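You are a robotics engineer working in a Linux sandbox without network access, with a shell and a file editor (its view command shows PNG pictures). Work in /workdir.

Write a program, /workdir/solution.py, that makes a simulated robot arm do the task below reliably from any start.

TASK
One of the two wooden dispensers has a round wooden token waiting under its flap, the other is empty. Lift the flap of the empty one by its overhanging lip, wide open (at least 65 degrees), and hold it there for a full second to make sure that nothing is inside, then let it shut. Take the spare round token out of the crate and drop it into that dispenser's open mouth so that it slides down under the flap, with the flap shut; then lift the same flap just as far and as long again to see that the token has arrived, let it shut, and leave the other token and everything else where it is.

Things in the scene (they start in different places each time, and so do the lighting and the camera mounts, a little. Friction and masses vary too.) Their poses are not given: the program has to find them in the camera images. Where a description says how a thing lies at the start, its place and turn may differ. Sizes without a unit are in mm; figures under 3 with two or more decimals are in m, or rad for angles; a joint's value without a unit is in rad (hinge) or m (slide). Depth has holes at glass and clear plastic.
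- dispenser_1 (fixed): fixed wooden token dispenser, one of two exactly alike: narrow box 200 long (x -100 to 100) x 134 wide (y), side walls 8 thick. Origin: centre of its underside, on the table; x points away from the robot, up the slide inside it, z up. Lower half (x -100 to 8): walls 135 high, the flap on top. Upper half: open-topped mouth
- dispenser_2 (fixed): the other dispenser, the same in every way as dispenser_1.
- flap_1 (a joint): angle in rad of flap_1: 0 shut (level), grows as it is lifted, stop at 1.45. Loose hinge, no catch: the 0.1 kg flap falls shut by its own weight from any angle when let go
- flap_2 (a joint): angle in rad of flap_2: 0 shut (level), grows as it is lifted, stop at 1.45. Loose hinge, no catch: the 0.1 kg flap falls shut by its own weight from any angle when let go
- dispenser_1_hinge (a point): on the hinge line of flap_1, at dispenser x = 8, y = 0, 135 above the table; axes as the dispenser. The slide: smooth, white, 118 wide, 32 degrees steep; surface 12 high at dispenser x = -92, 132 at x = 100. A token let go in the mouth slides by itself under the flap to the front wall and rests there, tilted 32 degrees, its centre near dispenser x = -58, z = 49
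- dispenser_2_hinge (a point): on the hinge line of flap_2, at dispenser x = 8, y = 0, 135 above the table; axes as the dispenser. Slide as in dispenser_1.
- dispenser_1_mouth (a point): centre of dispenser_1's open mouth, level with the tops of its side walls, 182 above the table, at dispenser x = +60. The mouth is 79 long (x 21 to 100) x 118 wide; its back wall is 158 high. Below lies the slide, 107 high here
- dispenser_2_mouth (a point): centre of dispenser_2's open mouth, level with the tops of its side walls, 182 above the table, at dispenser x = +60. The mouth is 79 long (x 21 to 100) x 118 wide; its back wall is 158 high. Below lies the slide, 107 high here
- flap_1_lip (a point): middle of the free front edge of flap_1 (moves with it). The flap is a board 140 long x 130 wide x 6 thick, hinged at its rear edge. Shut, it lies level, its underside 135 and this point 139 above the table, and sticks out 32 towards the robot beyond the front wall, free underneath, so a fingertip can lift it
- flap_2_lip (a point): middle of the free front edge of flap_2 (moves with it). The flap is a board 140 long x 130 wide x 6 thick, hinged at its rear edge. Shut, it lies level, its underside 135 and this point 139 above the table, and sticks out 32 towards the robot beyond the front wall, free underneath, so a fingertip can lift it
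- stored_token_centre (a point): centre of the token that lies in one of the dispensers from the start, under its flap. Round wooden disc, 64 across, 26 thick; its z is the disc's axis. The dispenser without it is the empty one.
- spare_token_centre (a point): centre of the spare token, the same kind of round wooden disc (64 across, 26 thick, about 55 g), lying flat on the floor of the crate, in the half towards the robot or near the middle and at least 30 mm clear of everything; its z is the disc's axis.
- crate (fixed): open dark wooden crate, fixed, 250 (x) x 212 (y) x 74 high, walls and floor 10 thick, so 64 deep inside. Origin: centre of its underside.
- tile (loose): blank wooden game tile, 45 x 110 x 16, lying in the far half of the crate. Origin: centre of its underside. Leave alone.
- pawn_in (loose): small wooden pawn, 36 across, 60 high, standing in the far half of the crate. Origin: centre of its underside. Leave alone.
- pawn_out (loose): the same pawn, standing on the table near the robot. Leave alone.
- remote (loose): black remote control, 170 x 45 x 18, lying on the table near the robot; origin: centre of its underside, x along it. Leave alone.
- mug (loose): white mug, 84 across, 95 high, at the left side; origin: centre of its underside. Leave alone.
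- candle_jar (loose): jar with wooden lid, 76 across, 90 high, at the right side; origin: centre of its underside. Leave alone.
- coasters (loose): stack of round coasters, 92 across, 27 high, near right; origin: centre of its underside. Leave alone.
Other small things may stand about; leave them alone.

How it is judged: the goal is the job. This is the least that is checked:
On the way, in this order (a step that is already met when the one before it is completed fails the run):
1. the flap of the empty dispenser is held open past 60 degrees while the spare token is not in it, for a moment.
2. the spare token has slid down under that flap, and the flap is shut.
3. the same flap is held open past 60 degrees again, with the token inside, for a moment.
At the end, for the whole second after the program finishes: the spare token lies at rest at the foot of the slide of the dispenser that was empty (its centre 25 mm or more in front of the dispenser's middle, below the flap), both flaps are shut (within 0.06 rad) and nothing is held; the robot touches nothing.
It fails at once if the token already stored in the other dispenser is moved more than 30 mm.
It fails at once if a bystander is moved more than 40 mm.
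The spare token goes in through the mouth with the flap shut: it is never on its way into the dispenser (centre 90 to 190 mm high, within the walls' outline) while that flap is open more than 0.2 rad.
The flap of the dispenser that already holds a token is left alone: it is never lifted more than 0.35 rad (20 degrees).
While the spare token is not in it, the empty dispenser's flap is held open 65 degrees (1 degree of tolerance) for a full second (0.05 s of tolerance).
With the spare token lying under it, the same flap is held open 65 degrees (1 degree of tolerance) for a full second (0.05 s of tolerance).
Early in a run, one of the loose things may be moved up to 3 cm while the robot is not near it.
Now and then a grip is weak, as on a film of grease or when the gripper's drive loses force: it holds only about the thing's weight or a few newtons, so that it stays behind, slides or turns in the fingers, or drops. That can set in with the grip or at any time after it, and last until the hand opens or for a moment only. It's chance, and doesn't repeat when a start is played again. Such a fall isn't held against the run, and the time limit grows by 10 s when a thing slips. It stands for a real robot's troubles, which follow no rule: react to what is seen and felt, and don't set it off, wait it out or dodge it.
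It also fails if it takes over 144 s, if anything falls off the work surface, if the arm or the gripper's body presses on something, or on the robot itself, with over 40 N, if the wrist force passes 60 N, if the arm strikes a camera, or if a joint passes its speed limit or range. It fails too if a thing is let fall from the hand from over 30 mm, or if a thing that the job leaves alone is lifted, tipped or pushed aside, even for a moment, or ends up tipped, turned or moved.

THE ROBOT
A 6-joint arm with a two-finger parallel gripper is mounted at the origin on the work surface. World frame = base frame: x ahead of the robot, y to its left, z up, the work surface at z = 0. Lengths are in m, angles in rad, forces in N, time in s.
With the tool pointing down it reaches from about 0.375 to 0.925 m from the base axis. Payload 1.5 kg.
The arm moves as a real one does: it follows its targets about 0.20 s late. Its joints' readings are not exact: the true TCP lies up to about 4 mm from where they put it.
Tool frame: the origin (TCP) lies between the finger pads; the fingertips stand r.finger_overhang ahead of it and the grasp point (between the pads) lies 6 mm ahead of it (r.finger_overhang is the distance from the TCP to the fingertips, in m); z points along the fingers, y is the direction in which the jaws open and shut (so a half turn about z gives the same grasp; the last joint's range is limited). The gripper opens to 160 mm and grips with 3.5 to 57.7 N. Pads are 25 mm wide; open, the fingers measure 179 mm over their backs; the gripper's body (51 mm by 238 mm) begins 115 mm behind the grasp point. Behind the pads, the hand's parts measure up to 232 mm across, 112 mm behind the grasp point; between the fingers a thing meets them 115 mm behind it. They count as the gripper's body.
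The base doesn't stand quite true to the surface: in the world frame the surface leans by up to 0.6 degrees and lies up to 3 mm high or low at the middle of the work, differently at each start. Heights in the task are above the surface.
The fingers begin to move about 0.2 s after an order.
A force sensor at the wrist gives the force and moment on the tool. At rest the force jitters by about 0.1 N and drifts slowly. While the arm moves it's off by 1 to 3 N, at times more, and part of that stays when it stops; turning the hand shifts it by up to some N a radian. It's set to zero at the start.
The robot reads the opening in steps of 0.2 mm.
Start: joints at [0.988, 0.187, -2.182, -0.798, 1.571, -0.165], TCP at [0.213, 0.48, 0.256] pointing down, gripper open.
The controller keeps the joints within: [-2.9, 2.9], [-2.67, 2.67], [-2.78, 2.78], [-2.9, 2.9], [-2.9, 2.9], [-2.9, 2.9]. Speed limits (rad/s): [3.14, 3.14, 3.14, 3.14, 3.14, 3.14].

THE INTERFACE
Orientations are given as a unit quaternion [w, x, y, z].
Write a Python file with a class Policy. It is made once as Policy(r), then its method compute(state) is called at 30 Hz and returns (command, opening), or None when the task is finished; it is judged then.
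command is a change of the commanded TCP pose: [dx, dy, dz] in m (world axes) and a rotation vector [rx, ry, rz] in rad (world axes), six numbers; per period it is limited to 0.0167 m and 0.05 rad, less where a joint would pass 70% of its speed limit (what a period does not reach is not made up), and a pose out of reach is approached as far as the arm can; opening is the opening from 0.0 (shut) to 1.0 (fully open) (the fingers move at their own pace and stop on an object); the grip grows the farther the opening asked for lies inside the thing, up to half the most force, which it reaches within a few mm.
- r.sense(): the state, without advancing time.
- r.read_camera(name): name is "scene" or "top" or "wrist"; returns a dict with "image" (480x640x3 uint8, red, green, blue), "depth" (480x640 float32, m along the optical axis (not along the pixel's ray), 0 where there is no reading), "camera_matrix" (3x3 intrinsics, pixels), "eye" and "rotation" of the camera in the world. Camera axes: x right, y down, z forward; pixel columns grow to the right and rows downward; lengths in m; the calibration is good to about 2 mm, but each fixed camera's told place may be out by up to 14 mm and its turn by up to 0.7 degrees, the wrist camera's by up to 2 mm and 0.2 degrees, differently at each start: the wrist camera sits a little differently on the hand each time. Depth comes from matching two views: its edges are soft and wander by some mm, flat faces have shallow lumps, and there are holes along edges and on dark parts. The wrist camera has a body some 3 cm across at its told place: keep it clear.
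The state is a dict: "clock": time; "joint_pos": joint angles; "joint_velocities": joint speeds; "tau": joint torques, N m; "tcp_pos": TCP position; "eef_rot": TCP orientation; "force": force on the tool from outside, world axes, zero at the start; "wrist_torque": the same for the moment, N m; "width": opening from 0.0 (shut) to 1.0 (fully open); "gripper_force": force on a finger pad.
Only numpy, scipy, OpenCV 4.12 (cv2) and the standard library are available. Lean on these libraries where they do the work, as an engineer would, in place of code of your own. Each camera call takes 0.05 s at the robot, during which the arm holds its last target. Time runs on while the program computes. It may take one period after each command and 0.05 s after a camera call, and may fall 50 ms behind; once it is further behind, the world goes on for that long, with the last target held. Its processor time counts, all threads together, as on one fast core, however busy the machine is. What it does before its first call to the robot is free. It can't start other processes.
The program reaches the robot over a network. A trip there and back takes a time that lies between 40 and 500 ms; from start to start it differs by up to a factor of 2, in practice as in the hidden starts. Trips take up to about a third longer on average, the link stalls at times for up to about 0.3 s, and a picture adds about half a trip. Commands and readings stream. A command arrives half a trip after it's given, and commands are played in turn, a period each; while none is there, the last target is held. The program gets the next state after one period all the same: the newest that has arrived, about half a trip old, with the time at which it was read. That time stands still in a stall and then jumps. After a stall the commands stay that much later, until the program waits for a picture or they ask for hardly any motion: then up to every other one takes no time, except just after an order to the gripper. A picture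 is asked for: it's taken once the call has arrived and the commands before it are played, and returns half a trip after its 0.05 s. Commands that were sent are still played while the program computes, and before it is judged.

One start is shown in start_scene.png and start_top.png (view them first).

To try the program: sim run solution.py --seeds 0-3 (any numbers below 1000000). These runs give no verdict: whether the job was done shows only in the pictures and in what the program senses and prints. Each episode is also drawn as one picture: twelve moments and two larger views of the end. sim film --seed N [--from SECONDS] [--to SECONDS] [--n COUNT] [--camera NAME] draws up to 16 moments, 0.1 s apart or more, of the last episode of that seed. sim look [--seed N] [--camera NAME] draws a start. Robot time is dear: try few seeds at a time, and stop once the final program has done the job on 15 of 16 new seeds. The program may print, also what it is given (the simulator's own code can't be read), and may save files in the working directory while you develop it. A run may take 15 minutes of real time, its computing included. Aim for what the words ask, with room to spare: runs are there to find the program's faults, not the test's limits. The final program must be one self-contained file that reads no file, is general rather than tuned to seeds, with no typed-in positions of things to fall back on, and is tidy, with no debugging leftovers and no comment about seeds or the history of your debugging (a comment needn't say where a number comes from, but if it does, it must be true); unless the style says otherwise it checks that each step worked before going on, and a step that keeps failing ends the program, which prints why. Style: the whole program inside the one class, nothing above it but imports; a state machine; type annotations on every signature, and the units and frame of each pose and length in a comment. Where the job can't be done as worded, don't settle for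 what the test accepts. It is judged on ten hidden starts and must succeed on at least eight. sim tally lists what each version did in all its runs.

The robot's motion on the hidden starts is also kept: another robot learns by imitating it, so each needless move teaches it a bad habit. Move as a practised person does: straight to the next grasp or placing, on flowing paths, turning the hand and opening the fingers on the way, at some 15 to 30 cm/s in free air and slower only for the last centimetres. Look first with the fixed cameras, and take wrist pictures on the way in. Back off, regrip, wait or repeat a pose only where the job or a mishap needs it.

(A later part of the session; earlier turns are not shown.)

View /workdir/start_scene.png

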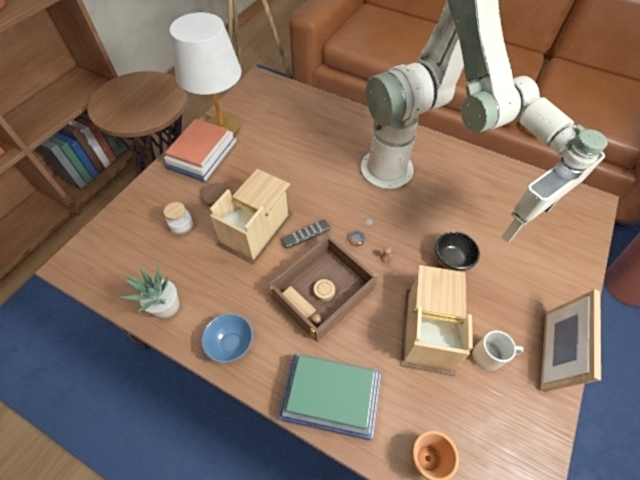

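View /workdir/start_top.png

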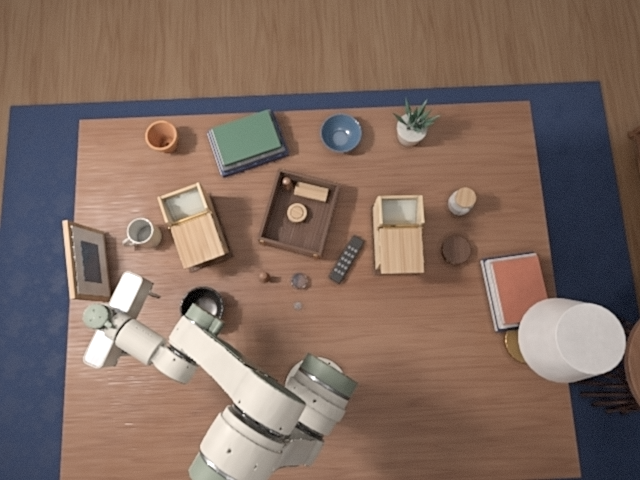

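```bash
cd /workdir; cat > solution.py <<'E'
from typing import Any, Callable, Generator

import cv2
import numpy as np
from numpy.typing import ArrayLike
from scipy.ndimage import convolve1d
from scipy.spatial import cKDTree
from scipy.spatial.transform import Rotation


class Policy:
    """Checks the empty dispenser, refills it with the spare token and checks it again.

    States: survey -> peek -> lift -> fetch -> carry -> drop -> confirm -> lift -> done,
    with `search` and `nudge` after a lost token. Each state is a generator that yields one
    command a period and returns the name of the next state.

    Lengths are in m, angles in rad. A `pose` is the TCP's [x, y, z, yaw, tilt, roll] in
    the world frame: with all angles zero the fingers point down and the wrist camera is
    on the +x side; a positive tilt swings the fingertips towards the camera's side.
    A `frame` is a 4x4 transform from a thing's own frame to the world frame.
    """

    Steps = Generator[np.ndarray, None, Any]
    Leg = tuple[np.ndarray, float]  # pose to go to, and the speed on the way there, m/s
    Cloud = tuple[np.ndarray, np.ndarray]  # points (m) and unit normals, world frame
    Disc = tuple[np.ndarray, np.ndarray]  # centre (m) and unit normal of a face, world frame
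    Profile = Callable[[np.ndarray, np.ndarray], tuple[np.ndarray, np.ndarray]]

    # Arm, m: shoulder height, upper arm, forearm, side offset, wrist link, wrist to TCP.
    LINKS = (0.3396, 0.4204, 0.334, 0.0863, 0.2064, 0.2581)
    JOINT_RANGE = np.array([2.9, 2.67, 2.78, 2.9, 2.9, 2.9])  # rad

    # Hand, m, tool frame.
    FULL_OPENING = 0.160
    FINGER_HALF_WIDTH, FINGER_THICKNESS = 0.0125, 0.011
    BODY_CORNER = np.array([0.026, 0.119, -0.106])  # of the body's face nearest the fingers
    CAMERA, CAMERA_RADIUS = np.array([0.076, 0.0, -0.181]), 0.015

    # Motion.
    PERIOD = 1 / 30  # s
    FAST, BRISK, MEDIUM, SLOW = 0.28, 0.20, 0.15, 0.07  # m/s
    TURN_SPEED, JOINT_SPEED = 1.2, 1.7  # rad/s
    BLEND = 17  # periods over which a change of velocity is spread
    SETTLE = 6  # periods by which the arm trails its targets
    MARGIN = 0.025  # m kept round the hand in free air
    LEAST_ROOM = 0.003  # m round the fingers, below which no grasp is tried
    BUMP = 20.0  # N of change in the wrist force that means a collision
    TRIES = 3  # retries that each kind of failure is given

    # Dispenser, m and rad, dispenser frame.
    HINGE = np.array([0.008, 0.0, 0.135])
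    FLAP_LENGTH, FLAP_HALF_WIDTH, FLAP_THICKNESS = 0.140, 0.065, 0.006
    SLIDE_POINT = np.array([0.060, 0.0, 0.107])  # on the slide, under the mouth's centre
    SLIDE_SLOPE = np.radians(32)
    SLIDE_NORMAL = np.array([-np.sin(SLIDE_SLOPE), 0.0, np.cos(SLIDE_SLOPE)])
    WALL_TOP = 0.182

    # Token, and the openings of the fingers for it, m.
    TOKEN_RADIUS, TOKEN_THICKNESS = 0.032, 0.026
    GRASP_OPENING, GRIP_OPENING, RELEASE_OPENING = 0.086, 0.046, 0.080

    # Lifting: the shut fingers slant in from the side, under the overhanging lip.
    HOOK_TILT = np.radians(43)
    HOOK_DEPTH = 0.033  # m of finger beyond the flap's side edge
    HOOK_RADIUS = 0.121  # m from the hinge to where the flap rests on the fingers
    HOOK_CLEAR = 0.09  # m that the fingers are drawn back when clear of the lip
    UNDER, LIFT_ANGLE = np.radians(-7.5), np.radians(75)  # ends of the fingers' arc
    WIDE_OPEN, SHUT = np.radians(68), np.radians(3)  # flap angles as the camera checks them
    HOLD = 1.0  # s

    # Dropping: the token is let go leaning the same way as the slide and just above it.
    DROP_TILT = np.radians(18)
    DROP_GAP = 0.006  # m

    # Height map of the work surface: cell size and first cell (m, world frame), cells.
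    CELL, MAP_ORIGIN, MAP_SHAPE = 0.005, np.array([0.15, -0.70]), (180, 280)

    def __init__(self, r: Any) -> None:
        cv2.setNumThreads(1)
        self.robot = r
        self.tip = float(r.finger_overhang)  # m from the TCP to the fingertips
        self.model, self.model_normals = self._dispenser_model()
        self.model_tree = cKDTree(np.hstack([self.model, 0.03 * self.model_normals]))
        self.state: dict[str, Any] = {}
        self.pose = np.zeros(6)  # the pose last commanded
        self.opening = self.FULL_OPENING  # m, as commanded
        self.dispensers: list[np.ndarray] = []  # frames
        self.measured: set[int] = set()  # dispensers whose frame is from the wrist camera
        self.registered = False  # whether the top camera's error has been taken out
        self.empty = 0  # index of the dispenser to refill
        self.clutter = np.zeros((0, 3))  # points on the crate and bystanders, m, world frame
        self.obstacles = cKDTree(self.clutter)
        self.token = np.zeros(3)  # centre of the spare token's upper face, m, world frame
        self.lost_at = np.zeros(3)  # the TCP when the token went missing, m, world frame
        self.delivered = False
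        self.failures: dict[str, int] = {}
        self.states = {"survey": self._survey, "peek": self._peek, "lift": self._lift,
                       "fetch": self._fetch, "carry": self._carry, "drop": self._drop,
                       "confirm": self._confirm, "search": self._search, "nudge": self._nudge}
        self.phase = "survey"
        self.steps = self._survey()

    def compute(self, state: dict[str, Any]) -> tuple[np.ndarray, float] | None:
        self.state = state
        while self.phase in self.states:
            try:
                return next(self.steps), self.opening / self.FULL_OPENING
            except StopIteration as end:
                self.phase = end.value
                if self.phase in self.states:
                    self.steps = self.states[self.phase]()
            except RuntimeError as error:
                self._say(f"giving up in state '{self.phase}': {error}")
                self.phase = "failed"
        return None

    # ------------------------------------------------------------------ states

    def _survey(self) -> Steps:
        """Find the dispensers, the crate and the token roughly, with the top camera."""
        shot = self.robot.read_camera("top")
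        self._anchor()
        points = self._off_arm(self._levelled(shot))
        heights = self._height_map(points[points[:, 2] < self.WALL_TOP + 0.025])
        dispensers = self._match(heights, self._dispenser_profile, 2, 0.05)
        crates = self._match(heights, self._crate_profile, 1, 0.035)
        if len(dispensers) < 2 or not crates:
            yield np.zeros(6)
            return self._retry("survey", "the dispensers and the crate are not all in sight")
        self.dispensers = dispensers
        self.token = self._token_in_crate(heights, crates[0])
        cells = np.argwhere(heights > 0.021)
        tops = np.column_stack([self.MAP_ORIGIN + cells * self.CELL, heights[tuple(cells.T)]])
        tops = tops[np.linalg.norm(tops[:, :2] - self.token[:2], axis=1) > 0.047]
        self.clutter = np.vstack([tops, points[points[:, 2] > self.WALL_TOP][::2]])
        self._update_obstacles()
        return "peek"

    def _peek(self) -> Steps:
        """Look down the slide of the nearer dispenser to learn which one is empty."""
        aside = 0.012 * sum(self.failures.values())  # m; a new look is from a new place
        views = [self._peek_pose(frame, aside) for frame in self.dispensers]
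        index = int(np.argmin([np.linalg.norm(view[:3] - self.pose[:3])
                               + (self._joint_room(view) < 0.1) for view in views]))
        yield from self._follow(self._route(views[index]))
        cloud = yield from self._look()
        if not self._measure_dispenser(index, cloud):
            return self._retry("peek", "the dispenser is not where the top camera saw it")
        content = self._content(self.dispensers[index], cloud)
        if content == "unseen":
            return self._retry("peek", "the foot of the slide cannot be made out")
        self.empty = index if content == "nothing" else 1 - index
        x, y = self.frame[:2, 3]
        self._say(f"{content} seen down the nearer slide: the empty one is at ({x:.2f}, {y:.2f})")
        return "lift"

    def _lift(self) -> Steps:
        """Lift the flap on the fingertips, hold it and look inside, then lower it."""
        self.opening = 0.0
        yaw = self._hook_yaw()
        if self.empty not in self.measured:
            side = np.sign(yaw)
            view = self._pose_in(self.frame, [-0.07, -0.06 * side, 0.25],
                                 side * np.radians(45), np.radians(25))
            yield from self._follow(self._route(view))
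            if not self._measure_dispenser(self.empty, (yield from self._look())):
                return self._retry("lift", "the dispenser is not where it was expected")
        clear = self._hook_pose(yaw, self.UNDER, self.HOOK_CLEAR)
        near = self._hook_pose(yaw, self.UNDER, self.HOOK_CLEAR / 2)
        under, touching, *arc = [self._hook_pose(yaw, angle)
                                 for angle in np.linspace(self.UNDER, self.LIFT_ANGLE, 12)]
        way_in = [(near, self.MEDIUM), (under, self.SLOW), (touching, self.SLOW)]
        way_up = [(pose, self.MEDIUM) for pose in arc]
        way_out = way_up[-2::-1] + [(touching, self.SLOW), (under, self.SLOW), (clear, self.MEDIUM)]
        if not (yield from self._follow(self._route(clear) + way_in + way_up)):
            yield from self._follow([(clear, self.SLOW)])
            self.measured.discard(self.empty)
            return self._retry("lift", "the fingers struck something at the lip")

        cloud = yield from self._look()
        since = self.state["clock"] - self.SETTLE * self.PERIOD
        angle, content = self._flap_angle(cloud), self._content(self.frame, cloud)
        if not angle > self.WIDE_OPEN or content == "unseen":
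            yield from self._follow(way_out)
            self.measured.discard(self.empty)
            return self._retry("lift", "the flap was not seen wide open with the inside in view")
        while self.state["clock"] < since + self.HOLD:
            yield np.zeros(6)
        self._say(f"flap held at {np.degrees(angle):.0f} degrees, {content} inside")

        if content == "nothing" and not self.delivered:
            onward = self._route(self._token_view(clear), clear)
            yield from self._follow(way_out + onward, opening=(len(way_out), self.GRASP_OPENING))
            return "fetch"
        yield from self._follow(way_out)
        if content != "token" or not self.delivered:
            raise RuntimeError(f"{content} under the flap, contrary to what was expected")
        if not self._flap_angle((yield from self._look())) < self.SHUT:
            raise RuntimeError("the flap has not fallen shut")
        self._say("done: the token has arrived and the flap is shut")
        return "done"

    def _fetch(self) -> Steps:
        """From above the token: measure it, go down and grip it."""
        cloud = yield from self._look()
        discs = self._find_discs(cloud, self.token, 0.07)
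        if not discs:
            self.lost_at = self.pose[:3].copy()
            return self._retry("search", "the token is not where it was expected")
        self.token, normal = discs[0]
        points = self._surfaces(cloud)[::2]
        height = (points - self.token) @ normal
        radius = np.linalg.norm(points - self.token - np.outer(height, normal), axis=1)
        others = points[(radius > self.TOKEN_RADIUS + 0.007) | (height > 0.008)]
        grasp, room = self._grasp_pose(normal, others, self.pose, (0.0, 0.3, -0.3), 0.008)
        if room < self.LEAST_ROOM:
            raise RuntimeError("there is no room for the fingers round the token")
        legs = [(self._backed(grasp, 0.095), self.BRISK), (self._backed(grasp, 0.025), self.BRISK),
                (grasp, self.SLOW)]
        if (yield from self._follow(legs)):
            self.opening = self.GRIP_OPENING
            deadline = self.state["clock"] + 2.0
            while not self._gripping() and self.state["clock"] < deadline:
                yield np.zeros(6)
            if self._gripping():
                return "carry"
        yield from self._open(self.GRASP_OPENING)
        yield from self._follow([(self._backed(grasp, 0.12), self.MEDIUM)])
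        return self._retry("fetch", "the fingers did not get a firm grip on the token")

    def _carry(self) -> Steps:
        """Take the token up and over to the front of the mouth."""
        above = self._backed(self.pose, 0.095)
        legs = [(self._backed(self.pose, 0.03), self.MEDIUM), (above, self.FAST)]
        legs += self._route(self._mouth_view(), above, carrying=True)
        if (yield from self._follow(legs, carrying=True)):
            return "drop"
        if self._holding():
            raise RuntimeError("the hand struck something while carrying the token")
        if np.linalg.norm(self.lost_at - self.token) > 0.09:
            return self._retry("search", "the token slipped out of the fingers")
        self.opening = self.GRASP_OPENING
        yield from self._follow(self._route(self._token_view(self.pose)))
        return self._retry("fetch", "the token stayed behind")

    def _drop(self) -> Steps:
        """Measure the token in the hand and the mouth, lower it to the slide and let go."""
        cloud = yield from self._look()
        between_pads = np.linalg.norm(cloud[0] - self.pose[:3], axis=2) < 0.025
        if not self._holding() or not between_pads.any():
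            self.lost_at = self.pose[:3].copy()
            return self._retry("search", "the token slipped out of the fingers")
        discs = self._find_discs(cloud, self.pose[:3], 0.05)
        if not discs or not self._measure_dispenser(self.empty, cloud):
            return self._retry("drop", "the token in the hand or the mouth cannot be made out")
        if not self._flap_angle(cloud) < self.SHUT:
            return self._retry("drop", "the flap has not fallen shut")
        release = self._release_pose(*discs[0])
        over, entering = (release + np.r_[self.frame[:3, :3] @ offset, 0, 0, 0]
                          for offset in ([-0.008, 0, 0.065], [-0.002, 0, 0.03]))
        way_in = [(over, self.MEDIUM), (entering, self.MEDIUM), (release, self.SLOW)]
        way_out = [(over, self.BRISK), (self._mouth_view(), self.FAST)]
        if (yield from self._follow(way_in, carrying=True)):
            yield from self._open(self.RELEASE_OPENING)
            yield from self._follow(way_out, opening=(1, 0.0))
            return "confirm"
        if self._holding():
            yield from self._follow(way_out)
            return self._retry("drop", "the token struck the rim of the mouth")
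        yield from self._follow(way_out[:1])
        return self._retry("search", "the token slipped out of the fingers")

    def _confirm(self) -> Steps:
        """See that the token has left the mouth before the flap is lifted again."""
        if self._mouth_blocked((yield from self._look())):
            self.lost_at = self.pose[:3].copy()
            return self._retry("search", "the token has not slid out of the mouth")
        self._say("the token has gone down the slide")
        self.delivered = True
        return "lift"

    def _search(self) -> Steps:
        """Look for a lost token: where it fell, down the slide, then over the table."""
        self.opening = self.GRASP_OPENING
        down = [self.pose[3], 0.0, 0.0]
        peek = self._peek_pose(self.frame)
        places = [self.token] + [frame[:3, 3] - 0.1 * frame[:3, 0] for frame in self.dispensers]
        views = [np.r_[self.lost_at[:2], min(self.lost_at[2] + 0.10, 0.32), down], peek]
        views += [np.r_[place[:2], 0.38, down] for place in places]
        for view in views:
            yield from self._follow(self._route(view))
            cloud = yield from self._look()
            for face, normal in self._find_discs(cloud, view[:3], 0.7):
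                if self._is_bystander(face):
                    continue
                self.token = face
                x, y, _ = self._into(self.frame, face)
                if 0.01 < x < 0.075 and abs(y) < 0.04 and abs(normal @ self.frame[:3, 0]) > 0.7:
                    return self._retry("nudge", "the token stands upright in the mouth")
                yield from self._follow(self._route(self._token_view(self.pose)))
                return "fetch"
            if view is peek and self._content(self.frame, cloud) == "token":
                self._say("the token has fallen into the mouth and slid down")
                self.delivered = True
                return "lift"
        raise RuntimeError("the token cannot be found")

    def _nudge(self) -> Steps:
        """Tip a token that leans upright in the mouth over onto the slide."""
        self.opening = 0.0
        y = np.clip(self._into(self.frame, self.token)[1], -0.035, 0.035)
        z = 0.150 + self.tip  # m, dispenser frame: the fingertips pass just above the flap
        points = [-0.04, y, 0.22], [-0.035, y, z], [0.042, y, z], [0.035, y, 0.21]
        ready, low, pushed, up = (self._pose_in(self.frame, point, 0.0, 0.0) for point in points)
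        legs = [(low, self.MEDIUM), (pushed, self.SLOW), (up, self.MEDIUM)]
        yield from self._follow(self._route(ready) + legs + [(self._mouth_view(), self.FAST)])
        return "confirm"

    def _retry(self, state: str, why: str) -> str:
        """Count a failure and name the state that deals with it, or give up."""
        self.failures[why] = self.failures.get(why, 0) + 1
        if self.failures[why] > self.TRIES:
            raise RuntimeError(why)
        self._say(f"{why}; next: {state}")
        return state

    def _say(self, text: str) -> None:
        print(f"[{self.state['clock']:5.1f} s] {text}")

    # ------------------------------------------------------------------ poses

    @property
    def frame(self) -> np.ndarray:
        """The frame of the dispenser to refill."""
        return self.dispensers[self.empty]

    @staticmethod
    def _pose_in(frame: np.ndarray, point: ArrayLike, yaw: float, tilt: float) -> np.ndarray:
        """The pose with the TCP at `point` (m) and turned by `yaw`, both in `frame`."""
        heading = np.arctan2(frame[1, 0], frame[0, 0])
        return np.r_[frame[:3, :3] @ point + frame[:3, 3], heading + yaw, tilt, 0.0]

    def _peek_pose(self, frame: np.ndarray, aside: float = 0.0) -> np.ndarray:
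        """Puts the camera behind the mouth, `aside` (m) of its centre line, looking about
        45 degrees down under the hinge."""
        return self._pose_in(frame, [0.138, aside, 0.230], 0.0, np.radians(-20))

    def _mouth_view(self) -> np.ndarray:
        """Above the flap, where the camera sees the mouth past a held token."""
        return self._pose_in(self.frame, [-0.01, 0.0, 0.235], 0.0, self.DROP_TILT)

    def _hook_pose(self, yaw: float, angle: float, back: float = 0.0) -> np.ndarray:
        """The pose in which the flap rests on the fingers at `angle`, drawn `back` (m) along
        them. They come in pointing along `yaw`, dispenser frame; if that is backwards, they
        straighten as the flap rises, so that the camera can look in past them."""
        yaw -= np.sign(yaw) * max(abs(yaw) - np.radians(85), 0) * max(angle, 0) / self.LIFT_ANGLE
        turn = self._rotation(np.array([0, 0, 0, yaw, self.HOOK_TILT, 0]))
        upper, across, along = turn.as_matrix().T
        # Fingertips that point towards the front wall need more room.
        radius = self.HOOK_RADIUS + self.HOOK_DEPTH * max(along[0], 0) * np.cos(angle)
        contact = self.HINGE + [-radius * np.cos(angle), -np.sign(yaw) * self.FLAP_HALF_WIDTH,
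                                radius * np.sin(angle)]
        # The flap touches the fingers' upper edge on the hinge's side.
        centre = contact - 0.012 * upper - 0.010 * np.sign(across[0]) * across
        point = centre + (self.HOOK_DEPTH - self.tip - back) * along
        return self._pose_in(self.frame, point, yaw, self.HOOK_TILT)

    def _hook_yaw(self) -> float:
        """The direction to come in under the lip: room for hand and arm, then a short way."""
        def cost(yaw: float) -> float:
            poses = [self._hook_pose(yaw, self.UNDER, k * self.HOOK_CLEAR) for k in (1, 0.5, 0)]
            poses = np.array(poses + [self._hook_pose(yaw, self.LIFT_ANGLE)])
            hand = self._hand_points(poses, 0.0)
            room = self._free_space(hand[abs(self._into(self.frame, hand)[:, 1]) > 0.10])
            way = (np.linalg.norm(poses[0, :3] - self.pose[:3])
                   + np.linalg.norm(poses[0, :3] - self.token) * (not self.delivered))
            joints = self._joint_room(poses)
            return (way + 0.3 * abs(abs(yaw) - np.radians(85)) - 100 * room
                    - 2 * min(joints, 0.35) - 30 * min(joints, 0.06))

        yaws = np.radians(np.arange(65, 116, 10))
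        return min(np.r_[yaws, -yaws], key=cost)

    def _grasp_pose(self, normal: np.ndarray, points: np.ndarray, start: np.ndarray,
                    tilts: tuple[float, ...], enough: float) -> tuple[np.ndarray, float]:
        """A grasp across the token's rim and the room (m) it leaves round the fingers.

        `normal` is the token's axis and `points` (m) are the things about, world frame.
        Room up to `enough` (m) is traded against turning from `start` and against tilt.
        """
        centre = self.token - normal * self.TOKEN_THICKNESS / 2
        points = np.vstack([points, self._walls()])
        points = points[(points[:, 2] > centre[2] - 0.005)
                        & (np.linalg.norm(points[:, :2] - centre[:2], axis=1) < 0.2)]
        next_yaw = self._mouth_view()[3]
        yaws = start[3] + np.radians(np.arange(-180, 181, 10))
        options = [(1.2 * abs(yaw - start[3]) + abs(yaw - next_yaw) + 10 * abs(tilt), yaw, tilt)
                   for yaw in yaws[abs(yaws) < 2.6] for tilt in tilts]
        best, least = None, np.inf
        for effort, yaw, tilt in sorted(options):
            if effort >= least:
                break
            # Roll the hand until the jaws close in the plane of the disc.
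            pose = np.array([0, 0, 0, yaw, tilt, 0])
            _, across, along = normal @ self._rotation(pose).as_matrix()
            pose[5] = np.arctan2(across, -along) * (abs(across) > 0.08)
            beyond = 0.008 - 0.01 * abs(tilt)  # m that the fingertips pass the token's centre
            pose[:3] = centre + self._rotation(pose).apply([0, 0, beyond - self.tip])
            if abs(pose[5]) > 0.45 or self._joint_room(pose) < 0.03:
                continue
            room = min(self._room_on_way_in(pose, points), enough)
            cost = effort + 800 * (enough - room) + 20 * (room < self.LEAST_ROOM)
            if cost < least:
                best, least = (pose, room), cost
        if best is None:
            raise RuntimeError("the token is out of reach")
        return best

    def _room_on_way_in(self, pose: np.ndarray, points: np.ndarray) -> float:
        """Least distance (m) of `points` (m, world frame) from the open hand as it comes
        along its fingers to `pose`. The body and the camera are given twice the room."""
        x, y, z = ((points - pose[:3]) @ self._rotation(pose).as_matrix()).T
        fingers = [abs(x) - self.FINGER_HALF_WIDTH,
                   abs(y) - self.GRASP_OPENING / 2 - self.FINGER_THICKNESS, z - self.tip]
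        body = (np.column_stack([abs(x), abs(y), z]) - self.BODY_CORNER).T
        camera = np.array([abs(x - self.CAMERA[0]), abs(y), z - self.CAMERA[2]]) - self.CAMERA_RADIUS
        gaps = np.linalg.norm(np.maximum([fingers, body, camera], 0), axis=1)
        return float((gaps.min(axis=1, initial=1.0) / [1, 2, 2]).min())

    def _token_view(self, start: np.ndarray) -> np.ndarray:
        """Straight above the token, turned for the grasp: if there is room, halfway between
        `start` and the turn for the drop."""
        halfway = (start + self._mouth_view()) / 2
        grasp, _ = self._grasp_pose(np.array([0, 0, 1.0]), self.clutter, halfway, (0.0,), 0.016)
        return self._backed(grasp, 0.13)

    def _release_pose(self, face: np.ndarray, normal: np.ndarray) -> np.ndarray:
        """The pose that holds the token just above the slide, given the centre (m) and
        the normal of its upper face, world frame, as it now sits in the hand."""
        to_tool = self._rotation(self.pose).inv()
        centre = to_tool.apply(face - normal * self.TOKEN_THICKNESS / 2 - self.pose[:3])
        axis = to_tool.apply(normal)
        tilt = np.clip(self.DROP_TILT - np.arctan2(-axis[0], -axis[2]), -0.4, 0.6)
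        pose = self._pose_in(self.frame, np.zeros(3), 0.0, tilt)
        turn = self._rotation(pose)
        cos = min(abs(turn.apply(axis) @ self.frame[:3, :3] @ self.SLIDE_NORMAL), 1.0)
        height = self.TOKEN_RADIUS * np.sqrt(1 - cos**2) + self.TOKEN_THICKNESS / 2 * cos
        place = self.SLIDE_POINT + [0, 0, (height + self.DROP_GAP) / np.cos(self.SLIDE_SLOPE)]
        pose[:3] += self.frame[:3, :3] @ place - turn.apply(centre)
        return pose

    def _backed(self, pose: np.ndarray, distance: float) -> np.ndarray:
        """`pose` drawn back along the fingers by `distance` (m)."""
        return pose + np.r_[self._rotation(pose).apply([0, 0, -distance]), 0, 0, 0]

    @staticmethod
    def _rotation(poses: np.ndarray) -> Rotation:
        """Tool frame to world frame, for one pose or many."""
        return Rotation.from_euler("ZYX", poses[..., 3:] * [1, -1, 1] + [0, 0, np.pi])

    @staticmethod
    def _into(frame: np.ndarray, points: np.ndarray) -> np.ndarray:
        """World points (m) in `frame`."""
        return (points - frame[:3, 3]) @ frame[:3, :3]

    # ------------------------------------------------------------------ paths

    def _joints(self, poses: np.ndarray) -> np.ndarray:
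        """Joint angles (rad) for poses, elbow up; the elbow is straight if out of reach."""
        shoulder, upper, fore, offset, link, tool = self.LINKS
        poses = np.atleast_2d(poses)
        turn = self._rotation(poses)
        x, y, z = (poses[:, :3] - turn.apply([0, 0, tool])).T
        radius = np.sqrt(np.maximum(x**2 + y**2 - offset**2, 1e-6))
        base = np.arctan2(y, x) - np.arctan2(offset, radius)
        at_zero = Rotation.from_matrix([[0, -1, 0], [0, 0, -1], [1, 0, 0]])
        wrist = Rotation.from_euler("z", -base[:, None]) * turn * at_zero.inv()
        pitch, bend, spin = wrist.as_euler("YZY").T
        out, up = radius - link * np.sin(pitch), z - shoulder - link * np.cos(pitch)
        cos = np.clip((out**2 + up**2 - upper**2 - fore**2) / (2 * upper * fore), -1, 1)
        elbow = np.arccos(cos)
        lean = np.arctan2(out, up) - np.arctan2(fore * np.sin(elbow), upper + fore * cos)
        return np.column_stack([base, lean, -elbow, pitch - lean - elbow, bend, -spin])

    def _joint_room(self, poses: np.ndarray) -> float:
        """Least distance (rad) from a joint limit or a singular posture over the poses."""
        joints = self._joints(poses)
        return float(min((self.JOINT_RANGE - abs(joints)).min(),
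                         -joints[:, 2].max() - 0.2, joints[:, 4].min() - 0.2))

    def _hand_points(self, poses: np.ndarray, opening: float, carrying: bool = False) -> np.ndarray:
        """Points (m, world frame) that outline fingers, body, camera and wrist at the poses."""
        back = opening / 2 + self.FINGER_THICKNESS
        body_x, body_y, body_z = self.BODY_CORNER
        circle = [(np.cos(angle), np.sin(angle)) for angle in np.arange(8) * np.pi / 4]
        points = [[side * self.FINGER_HALF_WIDTH, y, z] for side in (-1, 1) for y in (-back, back)
                  for z in np.linspace(self.tip, -0.09, 6)]
        points += [[side * body_x, y, z] for side in (-1, 1)
                   for y in np.linspace(-body_y, body_y, 9) for z in (body_z, -0.15)]
        points += list(self.CAMERA + self.CAMERA_RADIUS * np.eye(3))
        points += [[0.055 * x, 0.055 * y, z] for x, y in circle for z in (-0.24, -0.33)]
        if carrying:
            points += [[self.TOKEN_RADIUS * x, self.TOKEN_RADIUS * y, self.tip + 0.005]
                       for x, y in circle]
        turned = np.array(points) @ self._rotation(poses).as_matrix().transpose(0, 2, 1)
        return (turned + poses[:, None, :3]).reshape(-1, 3)

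    def _walls(self) -> np.ndarray:
        """Points (m, world frame) on both dispensers."""
        model = self.model[self.model[:, 2] > 0.01]
        return np.vstack([model @ frame[:3, :3].T + frame[:3, 3] for frame in self.dispensers])

    def _update_obstacles(self) -> None:
        """Put the dispensers' models in place of what the top camera saw of them."""
        for frame in self.dispensers:
            x, y, _ = self._into(frame, self.clutter).T
            self.clutter = self.clutter[(abs(x + 0.012) > 0.145) | (abs(y) > 0.085)]
        self.obstacles = cKDTree(np.vstack([self.clutter, self._walls()]))

    def _free_space(self, points: np.ndarray) -> float:
        """Least distance (m) of `points` (m, world frame) from an obstacle, up to the margin."""
        distances, _ = self.obstacles.query(points, distance_upper_bound=self.MARGIN)
        return float(min(distances.min(), self.MARGIN))

    def _route(self, goal: np.ndarray, start: np.ndarray | None = None,
               carrying: bool = False) -> list[Leg]:
        """The flattest arch from `start` (default: here) to `goal` that clears everything."""
        start = self.pose if start is None else start
        opening = max(self.width, self.opening)

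        def room(poses: np.ndarray) -> float:
            """Free space (m) round the hand; a joint near its limit counts as lack of it."""
            return min(self._free_space(self._hand_points(poses, opening, carrying)),
                       0.006 + 0.4 * self._joint_room(poses))

        needed = room(np.array([start, goal])) - 0.002
        t = np.linspace(0, 1, 25)[1:, None]
        best, most = None, -np.inf
        arches = [(0.0, 1 / 3)] + [(top, inset) for top in (0.20, 0.235, 0.27, 0.32)
                                   for inset in (1 / 3, 0.15, 0.0)]
        for top, inset in arches:
            # A cubic Bezier curve, its inner control points raised to crest near `top` (m, world z).
            inner = start + np.array([[inset], [1 - inset]]) * (goal - start)
            inner[:, 2] = np.maximum(inner[:, 2], (4 * top - (start[2] + goal[2]) / 2) / 3)
            poses = ((1 - t)**3 * start + 3 * (1 - t)**2 * t * inner[0]
                     + 3 * (1 - t) * t**2 * inner[1] + t**3 * goal)
            score = room(poses)
            if score > most:
                best, most = poses, score
            if score >= needed:
                break
        if most < np.clip(needed, 0.0, 0.004):
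            raise RuntimeError("there is no clear way to the next pose")
        return [(pose, self.FAST) for pose in best]

    # ------------------------------------------------------------------ motion

    def _follow(self, legs: list[Leg], carrying: bool = False,
                opening: tuple[int, float] | None = None) -> Steps:
        """Run through the legs in one blended motion; False if a bump or a slip ended it.

        `opening` orders the fingers to a width (m) once so many legs are behind.
        """
        poses = np.array([self.pose] + [pose for pose, _ in legs])
        moves = np.diff(poses, axis=0)
        joint_moves = np.diff(self._joints(poses), axis=0)
        durations = np.max([np.linalg.norm(moves[:, :3], axis=1) / [speed for _, speed in legs],
                            np.linalg.norm(moves[:, 3:], axis=1) / self.TURN_SPEED,
                            abs(joint_moves).max(axis=1) / self.JOINT_SPEED], axis=0)
        arrivals = np.r_[0, np.cumsum(durations + 1e-6)]
        lead = (self.BLEND // 2) * self.PERIOD
        times = np.arange(-lead, arrivals[-1] + lead + self.PERIOD, self.PERIOD)
        window = np.hanning(self.BLEND + 2)[1:-1]
        path = np.column_stack([np.interp(times, arrivals, column) for column in poses.T])
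        path = convolve1d(path, window / window.sum(), axis=0, mode="nearest")

        force = self.state["force"]
        for index, pose in enumerate(path):
            if opening is not None and times[index] >= arrivals[opening[0]]:
                self.opening = opening[1]
            yield self._command(pose)
            if np.linalg.norm(self.state["force"] - force) > self.BUMP:
                for earlier in path[max(index - 30, 0):index][::-1]:
                    yield self._command(earlier)
                return False
            if carrying and not self._holding():
                self.lost_at = self.state["tcp_pos"].copy()
                braking = times[index] + np.cumsum(np.linspace(0.9, 0.1, 8)) * self.PERIOD
                for later in np.column_stack([np.interp(braking, times, part) for part in path.T]):
                    yield self._command(later)
                return False
        return True

    def _command(self, pose: np.ndarray) -> np.ndarray:
        """The step from the pose last commanded to `pose`: m and rotation vector, world axes."""
        turn = self._rotation(pose) * self._rotation(self.pose).inv()
        step = np.r_[pose[:3] - self.pose[:3], turn.as_rotvec()]
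        self.pose = pose.copy()
        return step

    def _anchor(self) -> None:
        """With the arm at rest, take the pose it reports as the pose last commanded."""
        turn = Rotation.from_quat(self.state["eef_rot"], scalar_first=True)
        angles = (turn * Rotation.from_euler("x", np.pi)).as_euler("ZYX") * [1, -1, 1]
        self.pose = np.r_[self.state["tcp_pos"], angles]

    @property
    def width(self) -> float:
        """The opening (m) as the robot reads it."""
        return self.state["width"] * self.FULL_OPENING

    def _open(self, width: float) -> Steps:
        """Open the fingers to `width` (m) and wait until they are clear of the token."""
        self.opening = width
        deadline = self.state["clock"] + 2.0
        while self.width < 2 * self.TOKEN_RADIUS + 0.004:
            if self.state["clock"] > deadline:
                raise RuntimeError("the fingers do not open")
            yield np.zeros(6)

    def _gripping(self) -> bool:
        """Whether the fingers have closed firmly on something as wide as the token."""
        return abs(self.width - 2 * self.TOKEN_RADIUS) < 0.005 and self.state["gripper_force"] > 3.0

    def _holding(self) -> bool:
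        """Whether something still keeps the fingers apart."""
        return self.width > self.GRIP_OPENING + 0.006

    # ------------------------------------------------------------------ top camera

    @staticmethod
    def _points(shot: dict[str, Any]) -> np.ndarray:
        """Every pixel as a point (m, world frame), NaN where there is no depth."""
        depth = np.where(shot["depth"] > 0, shot["depth"], np.nan)
        (fx, _, cx), (_, fy, cy), _ = shot["camera_matrix"]
        row, column = np.ogrid[:depth.shape[0], :depth.shape[1]]
        points = np.dstack([(column - cx) / fx * depth, (row - cy) / fy * depth, depth])
        turn = Rotation.from_quat(shot["rotation"], scalar_first=True).as_matrix()
        return (points.reshape(-1, 3) @ turn.T + shot["eye"]).reshape(points.shape)

    def _levelled(self, shot: dict[str, Any]) -> np.ndarray:
        """The picture's points (m, world frame) within reach, z being height above the table."""
        depth = np.where(shot["depth"] > 0, shot["depth"], cv2.medianBlur(shot["depth"], 3))
        jump = cv2.morphologyEx(depth, cv2.MORPH_GRADIENT, np.ones((3, 3)))
        points = self._points(shot)[(jump < 0.08) & (shot["depth"] > 0)]
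        points = points[(np.hypot(points[:, 0], points[:, 1]) < 1.05) & (points[:, 2] > -0.05)]
        table = points[(points[:, 2] < 0.05) & (points[:, 0] > self.MAP_ORIGIN[0])][::10]
        basis = np.column_stack([table[:, :2], np.ones(len(table))])
        plane = np.array([0, 0, np.median(table[:, 2])])
        for band in (0.02, 0.01, 0.006, 0.005):
            near = abs(table[:, 2] - basis @ plane) < band
            plane = np.linalg.lstsq(basis[near], table[near, 2], rcond=None)[0]
        points[:, 2] -= points[:, :2] @ plane[:2] + plane[2]
        return points

    def _off_arm(self, points: np.ndarray) -> np.ndarray:
        """`points` (m, world frame) without those on the base or high up along the arm."""
        radius = np.linalg.norm(self.pose[:2])
        outward = self.pose[:2] / radius
        along, across = points[:, :2] @ outward, points[:, :2] @ [-outward[1], outward[0]]
        arm = (along > -0.25) & (along < radius + 0.13) & (abs(across) < 0.22)
        return points[~(arm & (points[:, 2] > np.where(along < 0.2, 0.0, self.WALL_TOP)))]

    def _height_map(self, points: np.ndarray) -> np.ndarray:
        """Height (m) of the highest point in each cell, zero where there is none."""
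        heights = np.zeros(self.MAP_SHAPE, np.float32)
        cells = np.round((points[:, :2] - self.MAP_ORIGIN) / self.CELL).astype(int)
        on_map = np.all((cells >= 0) & (cells < self.MAP_SHAPE), axis=1)
        np.maximum.at(heights, tuple(cells[on_map].T), points[on_map, 2].astype(np.float32))
        return cv2.medianBlur(heights, 3)

    def _slide_height(self, x: np.ndarray) -> np.ndarray:
        """Height (m) of the slide at `x` (m), dispenser frame."""
        return self.SLIDE_POINT[2] + (x - self.SLIDE_POINT[0]) * np.tan(self.SLIDE_SLOPE)

    def _dispenser_profile(self, x: np.ndarray, y: np.ndarray) -> tuple[np.ndarray, np.ndarray]:
        """Height (m) of a dispenser over points (m) of its frame, and their weights."""
        mouth = np.where((abs(y) > 0.057) | (x > 0.098), 0.16, self._slide_height(x))
        inside = (abs(x + 0.012) < 0.120) & (abs(y) < 0.067)
        with_border = (abs(x + 0.012) < 0.138) & (abs(y) < 0.082)
        return np.where(x < 0.02, 0.141, mouth) * inside, 1.0 * with_border

    @staticmethod
    def _crate_profile(x: np.ndarray, y: np.ndarray) -> tuple[np.ndarray, np.ndarray]:
        """Height (m) of the crate over points (m) of its frame, and their weights."""
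        inset = np.minimum(0.125 - abs(x), 0.106 - abs(y))
        rim = (inset > 0) & (inset < 0.010)
        return np.where(rim, 0.065, 0.015), 5.0 * rim + (inset > 0.022)

    def _match(self, heights: np.ndarray, profile: Profile, count: int,
               limit: float) -> list[np.ndarray]:
        """Frames of up to `count` things that fit `profile` within `limit` (m, rms)."""
        half, apart = 33, 22  # cells: half the template, and least distance between things
        x, y = np.mgrid[-half:half + 1, -half:half + 1] * self.CELL
        yaws = np.radians(np.arange(-63, 64, 7))
        errors = []
        for cos, sin in zip(np.cos(yaws), np.sin(yaws)):
            height, weight = profile(x * cos + y * sin, y * cos - x * sin)
            template, mask = np.float32([height, np.sqrt(weight / weight.sum())])
            errors.append(cv2.matchTemplate(heights, template, cv2.TM_SQDIFF, mask=mask))
        errors = np.array(errors)
        frames = []
        while len(frames) < count and errors.min() < limit**2:
            k, i, j = np.unravel_index(errors.argmin(), errors.shape)
            frame = np.eye(4)
            frame[:3, :3] = Rotation.from_euler("z", yaws[k]).as_matrix()
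            frame[:2, 3] = self.MAP_ORIGIN + (np.array([i, j]) + half) * self.CELL
            frames.append(frame)
            errors[:, max(i - apart, 0):i + apart + 1, max(j - apart, 0):j + apart + 1] = np.inf
        return frames

    def _token_in_crate(self, heights: np.ndarray, crate: np.ndarray) -> np.ndarray:
        """Centre (m, world frame) of the upper face of the disc that lies free in the crate."""
        half = 11  # cells
        radius = np.hypot(*np.mgrid[-half:half + 1, -half:half + 1]) * self.CELL
        disc, ring = radius < 0.026, (radius > 0.038) & (radius < 0.054)
        mask = np.sqrt(disc / disc.sum() + ring / ring.sum()).astype(np.float32)
        template = (0.010 + self.TOKEN_THICKNESS * disc).astype(np.float32)
        errors = cv2.matchTemplate(heights, template, cv2.TM_SQDIFF, mask=mask)
        places = self.MAP_ORIGIN + (np.indices(errors.shape).reshape(2, -1).T + half) * self.CELL
        places = np.column_stack([places, np.full(len(places), template.max())])
        x, y, _ = self._into(crate, places).T
        inside = (x > -0.075) & (x < 0.045) & (abs(y) < 0.055)
        return places[inside][errors.ravel()[inside].argmin()]

    # ------------------------------------------------------------------ wrist camera

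    def _look(self) -> Steps:
        """Let the arm arrive and return the wrist camera's Cloud, as a half-size image.

        Normals are NaN where the surface is missing or seen too nearly edge-on.
        """
        for _ in range(self.SETTLE):
            yield np.zeros(6)
        shot = self.robot.read_camera("wrist")
        self.state = self.robot.sense()
        for _ in range(15):
            if abs(self.state["joint_velocities"]).max() < 0.03:
                break
            yield np.zeros(6)
        self._anchor()
        depth = cv2.medianBlur(shot["depth"], 3)[::2, ::2]
        points = self._points({**shot, "depth": depth, "camera_matrix": shot["camera_matrix"] / 2})
        normals = np.cross(cv2.Sobel(points, -1, 0, 1), cv2.Sobel(points, -1, 1, 0))
        normals /= np.linalg.norm(normals, axis=2, keepdims=True) + 1e-12
        to_eye = shot["eye"] - points
        facing = np.sum(normals * to_eye, axis=2) / np.linalg.norm(to_eye, axis=2)
        normals[~(facing > 0.15)] = np.nan
        return points, normals

    def _off_hand(self, cloud: Cloud) -> Cloud:
        """The cloud as flat lists, without holes and without the hand's own points."""
        points, normals = cloud[0].reshape(-1, 3), cloud[1].reshape(-1, 3)
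        x, y, z = ((points - self.pose[:3]) @ self._rotation(self.pose).as_matrix()).T
        fingers = (abs(x) < 0.022) & (abs(y) < self.width / 2 + 0.02) & (z < self.tip + 0.008)
        keep = (z > -0.07) & ~fingers
        return points[keep], normals[keep]

    def _surfaces(self, cloud: Cloud) -> np.ndarray:
        """Points (m, world frame) off the hand, without the strays along soft depth edges."""
        points, normals = self._off_hand(cloud)
        return points[np.isfinite(normals[:, 0])]

    def _dispenser_model(self) -> tuple[np.ndarray, np.ndarray]:
        """Points (m) and normals, dispenser frame, on a shut dispenser and the table round it."""
        # Each face: its x, y and z, as a value or a span, and its normal.
        faces = [((-0.132, 0.008), (-0.065, 0.065), 0.141, (0, 0, 1)),  # flap
                 (-0.100, (-0.067, 0.067), (0.012, 0.130), (-1, 0, 0)),  # front wall
                 (0.108, (-0.067, 0.067), (0.012, 0.158), (1, 0, 0)),  # back wall, outside
                 (0.100, (-0.059, 0.059), (0.134, 0.158), (-1, 0, 0))]  # back wall, inside
        for s in (1, -1):
            faces += [((-0.100, 0.021), 0.067 * s, (0.012, 0.135), (0, s, 0)),  # side walls
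                      ((0.021, 0.100), 0.067 * s, (0.012, self.WALL_TOP), (0, s, 0)),
                      ((0.021, 0.100), 0.059 * s, (0.110, self.WALL_TOP), (0, -s, 0)),
                      ((-0.2, 0.2), (0.09 * s, 0.14 * s), 0.0, (0, 0, 1)),  # table
                      ((0.13 * s, 0.2 * s), (-0.09, 0.09), 0.0, (0, 0, 1))]
        faces.append(((-0.02, 0.100), (-0.059, 0.059), 0.0, self.SLIDE_NORMAL))  # slide
        points, normals = [], []
        for *spans, normal in faces:
            axes = [np.linspace(np.min(span), np.max(span), round(np.ptp(span) / 0.005) + 1)
                    for span in spans]
            points.append(np.stack(np.meshgrid(*axes), axis=-1).reshape(-1, 3))
            normals.append(np.tile(normal, (len(points[-1]), 1)))
        points[-1][:, 2] = self._slide_height(points[-1][:, 0])
        return np.vstack(points), np.vstack(normals)

    def _fit_model(self, frame: np.ndarray, cloud: Cloud) -> tuple[np.ndarray, float]:
        """`frame` refined by point-to-plane ICP, and how many points hold its loosest axis."""
        frame = frame.copy()
        points, normals = self._off_hand(cloud)
        near = np.all(abs(self._into(frame, points)) < [0.22, 0.16, 0.21], axis=1)
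        near = np.random.default_rng(0).permutation(np.flatnonzero(near & np.isfinite(normals[:, 0])))
        # Take turns between the three face directions, so that the narrow walls count too.
        facing = abs(normals[near] @ frame[:3, :3]).argmax(axis=1)
        near = near[np.argsort(np.cumsum(np.eye(3)[facing], axis=0)[np.arange(len(near)), facing])]
        damping = np.diag([0.5] * 3 + [0.05] * 3)
        for reach in (0.04, 0.03, 0.02, 0.012, 0.009, 0.009, 0.009):
            sample = near[:1000 if reach > 0.01 else 4000]
            local = self._into(frame, points[sample])
            features = np.hstack([local, 0.03 * normals[sample] @ frame[:3, :3]])
            gap, match = self.model_tree.query(features, distance_upper_bound=reach + 0.003)
            local, match = local[np.isfinite(gap)], match[np.isfinite(gap)]
            normal = self.model_normals[match]
            error = np.sum((local - self.model[match]) * normal, axis=1)
            weight = 1 / np.hypot(1, error / (reach / 5))
            rows = np.hstack([normal, np.cross(local, normal)]) * weight[:, None]
            step = np.linalg.solve(rows.T @ rows + damping, rows.T @ (error * weight))
            frame[:3, 3] += frame[:3, :3] @ step[:3]
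            frame[:3, :3] = frame[:3, :3] @ Rotation.from_rotvec(step[3:]).as_matrix()
        return frame, float(np.sum(normal[abs(error) < 0.002] ** 2, axis=0).min())

    def _measure_dispenser(self, index: int, cloud: Cloud) -> bool:
        """Update a dispenser's frame from the cloud; False if the model does not fit."""
        frame, support = self._fit_model(self.dispensers[index], cloud)
        shift = frame[:3, 3] - self.dispensers[index][:3, 3]
        if support < 25 or np.linalg.norm(shift) > 0.06 or frame[2, 2] < np.cos(0.05):
            return False
        if not self.registered:
            # The top camera's error is much the same for everything it has placed.
            self.dispensers[1 - index][:3, 3] += shift
            self.token = self.token + shift
            self.clutter = self.clutter + shift
            self.registered = True
        self.dispensers[index] = frame
        self.measured.add(index)
        self._update_obstacles()
        return True

    def _content(self, frame: np.ndarray, cloud: Cloud) -> str:
        """What lies at the foot of the slide: "token", "nothing" or "unseen"."""
        points, normals = self._off_hand(cloud)
        local = self._into(frame, points)
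        height = (local - self.SLIDE_POINT) @ self.SLIDE_NORMAL
        foot = (local[:, 0] > -0.085) & (local[:, 0] < -0.015) & (abs(local[:, 1]) < 0.052)
        raised = np.sum(foot & (height > 0.008) & (height < 0.032) & np.isfinite(normals[:, 0]))
        if raised > 60:
            return "token"
        # Wherever a token lay, it would hide one of the two strips beside the centre line.
        bare = local[foot & (abs(height) < 0.005) & (local[:, 0] < -0.04), 1]
        strips, _ = np.histogram(bare, [-0.03, 0.0, 0.03])
        return "nothing" if strips.min() > 15 and raised < 20 else "unseen"

    def _mouth_blocked(self, cloud: Cloud) -> bool:
        """Whether something lies on the slide in the mouth of the dispenser to refill."""
        local = self._into(self.frame, self._surfaces(cloud)) - self.SLIDE_POINT
        mouth = (abs(local[:, 0]) < 0.032) & (abs(local[:, 1]) < 0.05)
        return bool(np.sum(mouth & (local @ self.SLIDE_NORMAL > 0.012)) > 150)

    def _flap_angle(self, cloud: Cloud) -> float:
        """The flap angle (rad) of the dispenser to refill, NaN if too little is in sight."""
        x, y, z = (self._into(self.frame, self._surfaces(cloud)) - self.HINGE).T
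        radius = np.hypot(x, z)
        board = (abs(y) < self.FLAP_HALF_WIDTH) & (z > 0) & (x < 0.005)
        board &= (radius > 0.04) & (radius < self.FLAP_LENGTH + 0.005)
        if board.sum() < 100:
            return float("nan")
        return float(np.median(np.arctan2(z, -x)[board] - self.FLAP_THICKNESS / radius[board]))

    def _find_discs(self, cloud: Cloud, near: np.ndarray, reach: float) -> list[Disc]:
        """Token-like faces within `reach` (m) of `near` (m, world frame), the nearest first."""
        points, normals = cloud
        smooth = cv2.blur(np.nan_to_num(normals), (5, 5))
        smooth /= np.linalg.norm(smooth, axis=2, keepdims=True) + 1e-9
        flat = np.linalg.norm(cv2.blur(smooth, (3, 3)), axis=2) > 0.995
        flat &= np.isfinite(normals[..., 0])
        _, labels = cv2.connectedComponents(flat.astype(np.uint8), connectivity=4)
        areas = np.bincount(labels[flat], minlength=1)
        patches = [labels == label for label in np.flatnonzero((areas > 100) & (areas < 10000))]
        distances = [np.linalg.norm(points[patch].mean(axis=0) - near) for patch in patches]
        discs = [self._as_disc(cloud, patches[k]) for k in np.argsort(distances)
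                 if distances[k] < reach]
        return [disc for disc in discs if disc is not None]

    def _as_disc(self, cloud: Cloud, patch: np.ndarray) -> Disc | None:
        """Grow a flat patch of pixels to its rim; None unless it is a raised, token-sized disc."""
        points, normals = cloud
        centre = points[patch].mean(axis=0)
        spread, axes = np.linalg.eigh(np.cov(points[patch].T))
        if not 0.006**2 < spread[1] <= spread[2] < 0.019**2:
            return None
        normal = axes[:, 0] * np.sign(axes[:, 0] @ normals[patch].mean(axis=0))
        height, planar = (points - centre) @ normal, (points - centre) @ axes[:, 1:]
        level = (abs(height) < 0.003) & ~(normals @ normal < 0.5)
        level = cv2.morphologyEx(level.astype(np.uint8), cv2.MORPH_OPEN, np.ones((3, 3)))
        _, regions = cv2.connectedComponents(level, connectivity=4)
        region = np.bincount(regions[patch]).argmax()
        if region == 0:
            return None
        hull = cv2.convexHull(planar[regions == region].astype(np.float32) * 1000)  # mm
        moments = cv2.moments(hull)
        radius = np.sqrt(moments["m00"] / np.pi) / 1000
        middle = np.array([moments["m10"], moments["m01"]]) / moments["m00"] / 1000
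        ring = (abs(np.linalg.norm(planar - middle, axis=2) - 0.05) < 0.008) & (height < 0.008)
        # Soft depth edges take about 2 mm off the radius.
        token_sized = abs(radius + 0.002 - self.TOKEN_RADIUS) < 0.004
        is_round = radius > 0.85 * cv2.minEnclosingCircle(hull)[1] / 1000
        raised = np.sum(height[ring] < -0.012) >= 0.4 * ring.sum()
        if token_sized and is_round and raised:
            return centre + axes[:, 1:] @ middle, normal
        return None

    def _is_bystander(self, face: np.ndarray) -> bool:
        """Whether a face (m, world frame) is the top of something surveyed, like the jar's lid."""
        x, y, z = (self.clutter - face).T
        return bool(np.sum((np.hypot(x, y) < 0.035) & (abs(z) < 0.012)) > 25)
E
awk 'length>102' solution.py; python3 mc.py | head -6; . mk.sh; mk inj3.py drop 13; sim run inj3.py --seeds 8; sim run inj3.py --seeds 12
```

```text
6884 []
[[   0.4646   -0.3609   -1.1132 -115.        0.0569    0.0176    0.2626    0.023     0.0438    0.2499    0.0112]
 [   0.4726   -0.3504   -0.9796 -115.        0.1844    0.0248    0.3164    0.0232    0.0488    0.2499    0.0117]
 [   0.5055   -0.2883   -0.5243 -106.        0.3171    0.0327    0.5145    0.0238    0.0846    0.2499    0.0121]
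 [   0.5647   -0.0139    0.0159  -85.        0.41      0.0392    0.8264    0.0287    0.2624    0.2499    0.0148]
 [   0.656     0.3838    1.1934  115.        0.6703    0.0402    1.2061    0.0304    0.5551    0.3214    0.0253]]
seed 8: ran (60.94 s, 0.36 s of it while the program computed)
  peaks (forces smoothed over 0.04 s; joint_speed as a share of its limit): {'wrist_N': 57.19, 'joint_speed': 0.52}
  printed:
    [  4.1 s]    disp 0 True shift [-12.7  13.3   1.1] yaw 1.2
    [  4.1 s]    raised 247 bare [41  0]
    [  4.1 s] token seen down the nearer slide: the empty one is at (0.48, -0.35)
    [  4.1 s]    hook -115
    [  7.6 s]    look in lift: anchor [ 1.7 -0.9  1.3 -1.1  2.4  1.9]
    [  7.6 s]    disp 1 True shift [10.8 -1.7  0.3] yaw -2.9
    [ 12.5 s]    raised 0 bare [237 145]
    [ 13.3 s] flap held at 73 degrees, nothing inside
    [ 13.3 s]    grasp [-0.  0.  0.] room 16.0 token [ 0.582 -0.102  0.037] n [0. 0. 1.]
    [ 18.6 s]    grasp [-0.  0. -0.] room 8.0 token [ 0.592 -0.096  0.037] n [0. 0. 1.]
    [ 22.2 s]    grasp [8. 0. 0.] room 13.2 token [ 0.592 -0.096  0.037] n [0. 0. 1.]
    [ 23.2 s] the token stayed behind; next: fetch
    [ 24.0 s]    grasp [ 8.  0. -0.] room 8.0 token [ 0.592 -0.095  0.037] n [0. 0. 1.]
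    [ 29.3 s]    look in drop: anchor [ 0.6  1.5 -0.1  2.6 -0.7 -0.4]
    [ 29.3 s]    disp 1 True shift [ 0.4 -1.9  0.1] yaw -2.5
    [ 29.3 s]    in hand [-0.2 -1.8 -4.6] [ 0.01  0.   -1.  ]
    [ 31.8 s] the token slipped out of the fingers; next: search
    [ 33.7 s] the token stands upright in the mouth; next: nudge
    [ 37.9 s] the token has not slid out of the mouth; next: search
    [ 39.7 s] the token stands upright in the mouth; next: nudge
    [ 43.7 s] the token has not slid out of the mouth; next: search
    [ 45.5 s] the token stands upright in the mouth; next: nudge
    [ 49.5 s] the token has gone down the slide
    [ 49.5 s]    hook -115
    [ 55.1 s]    raised 247 bare [111   0]
    [ 55.9 s] flap held at 74 degrees, token inside
    [ 59.4 s] done: the token has arrived and the flap is shut
    saved 31174
seed 8 drawn, picture: /workdir/pics/film_25_8.png
1 run
seed 12: stopped at 27.72 s: the force at the wrist passed 60 N (27.72 s, 0.29 s of it while the program computed)
  peaks (forces smoothed over 0.04 s; joint_speed as a share of its limit): {'wrist_N': 62.7, 'joint_speed': 0.53}
  printed:
    [  4.6 s]    disp 1 True shift [ -6.2 -10.1   3.9] yaw -9.4
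    [  4.6 s]    raised 0 bare [109 102]
    [  4.6 s] nothing seen down the nearer slide: the empty one is at (0.55, -0.07)
    [  4.6 s]    hook -85
    [ 10.0 s]    raised 0 bare [204 108]
    [ 10.8 s] flap held at 74 degrees, nothing inside
    [ 10.8 s]    grasp [-12.   0.   0.] room 16.0 token [0.493 0.266 0.04 ] n [0. 0. 1.]
    [ 15.6 s]    grasp [-12.   0.   0.] room 8.0 token [0.487 0.26  0.039] n [-0. -0.  1.]
    [ 21.0 s]    disp 1 True shift [-1.5 -0.6  0.7] yaw -9.0
    [ 21.0 s]    in hand [-1.1 -1.4 -4.1] [-0.  0. -1.]
    [ 23.5 s] the token slipped out of the fingers; next: search
    [ 25.4 s] the token stands upright in the mouth; next: nudge
seed 12 drawn, picture: /workdir/pics/film_26_12.png
1 run
```

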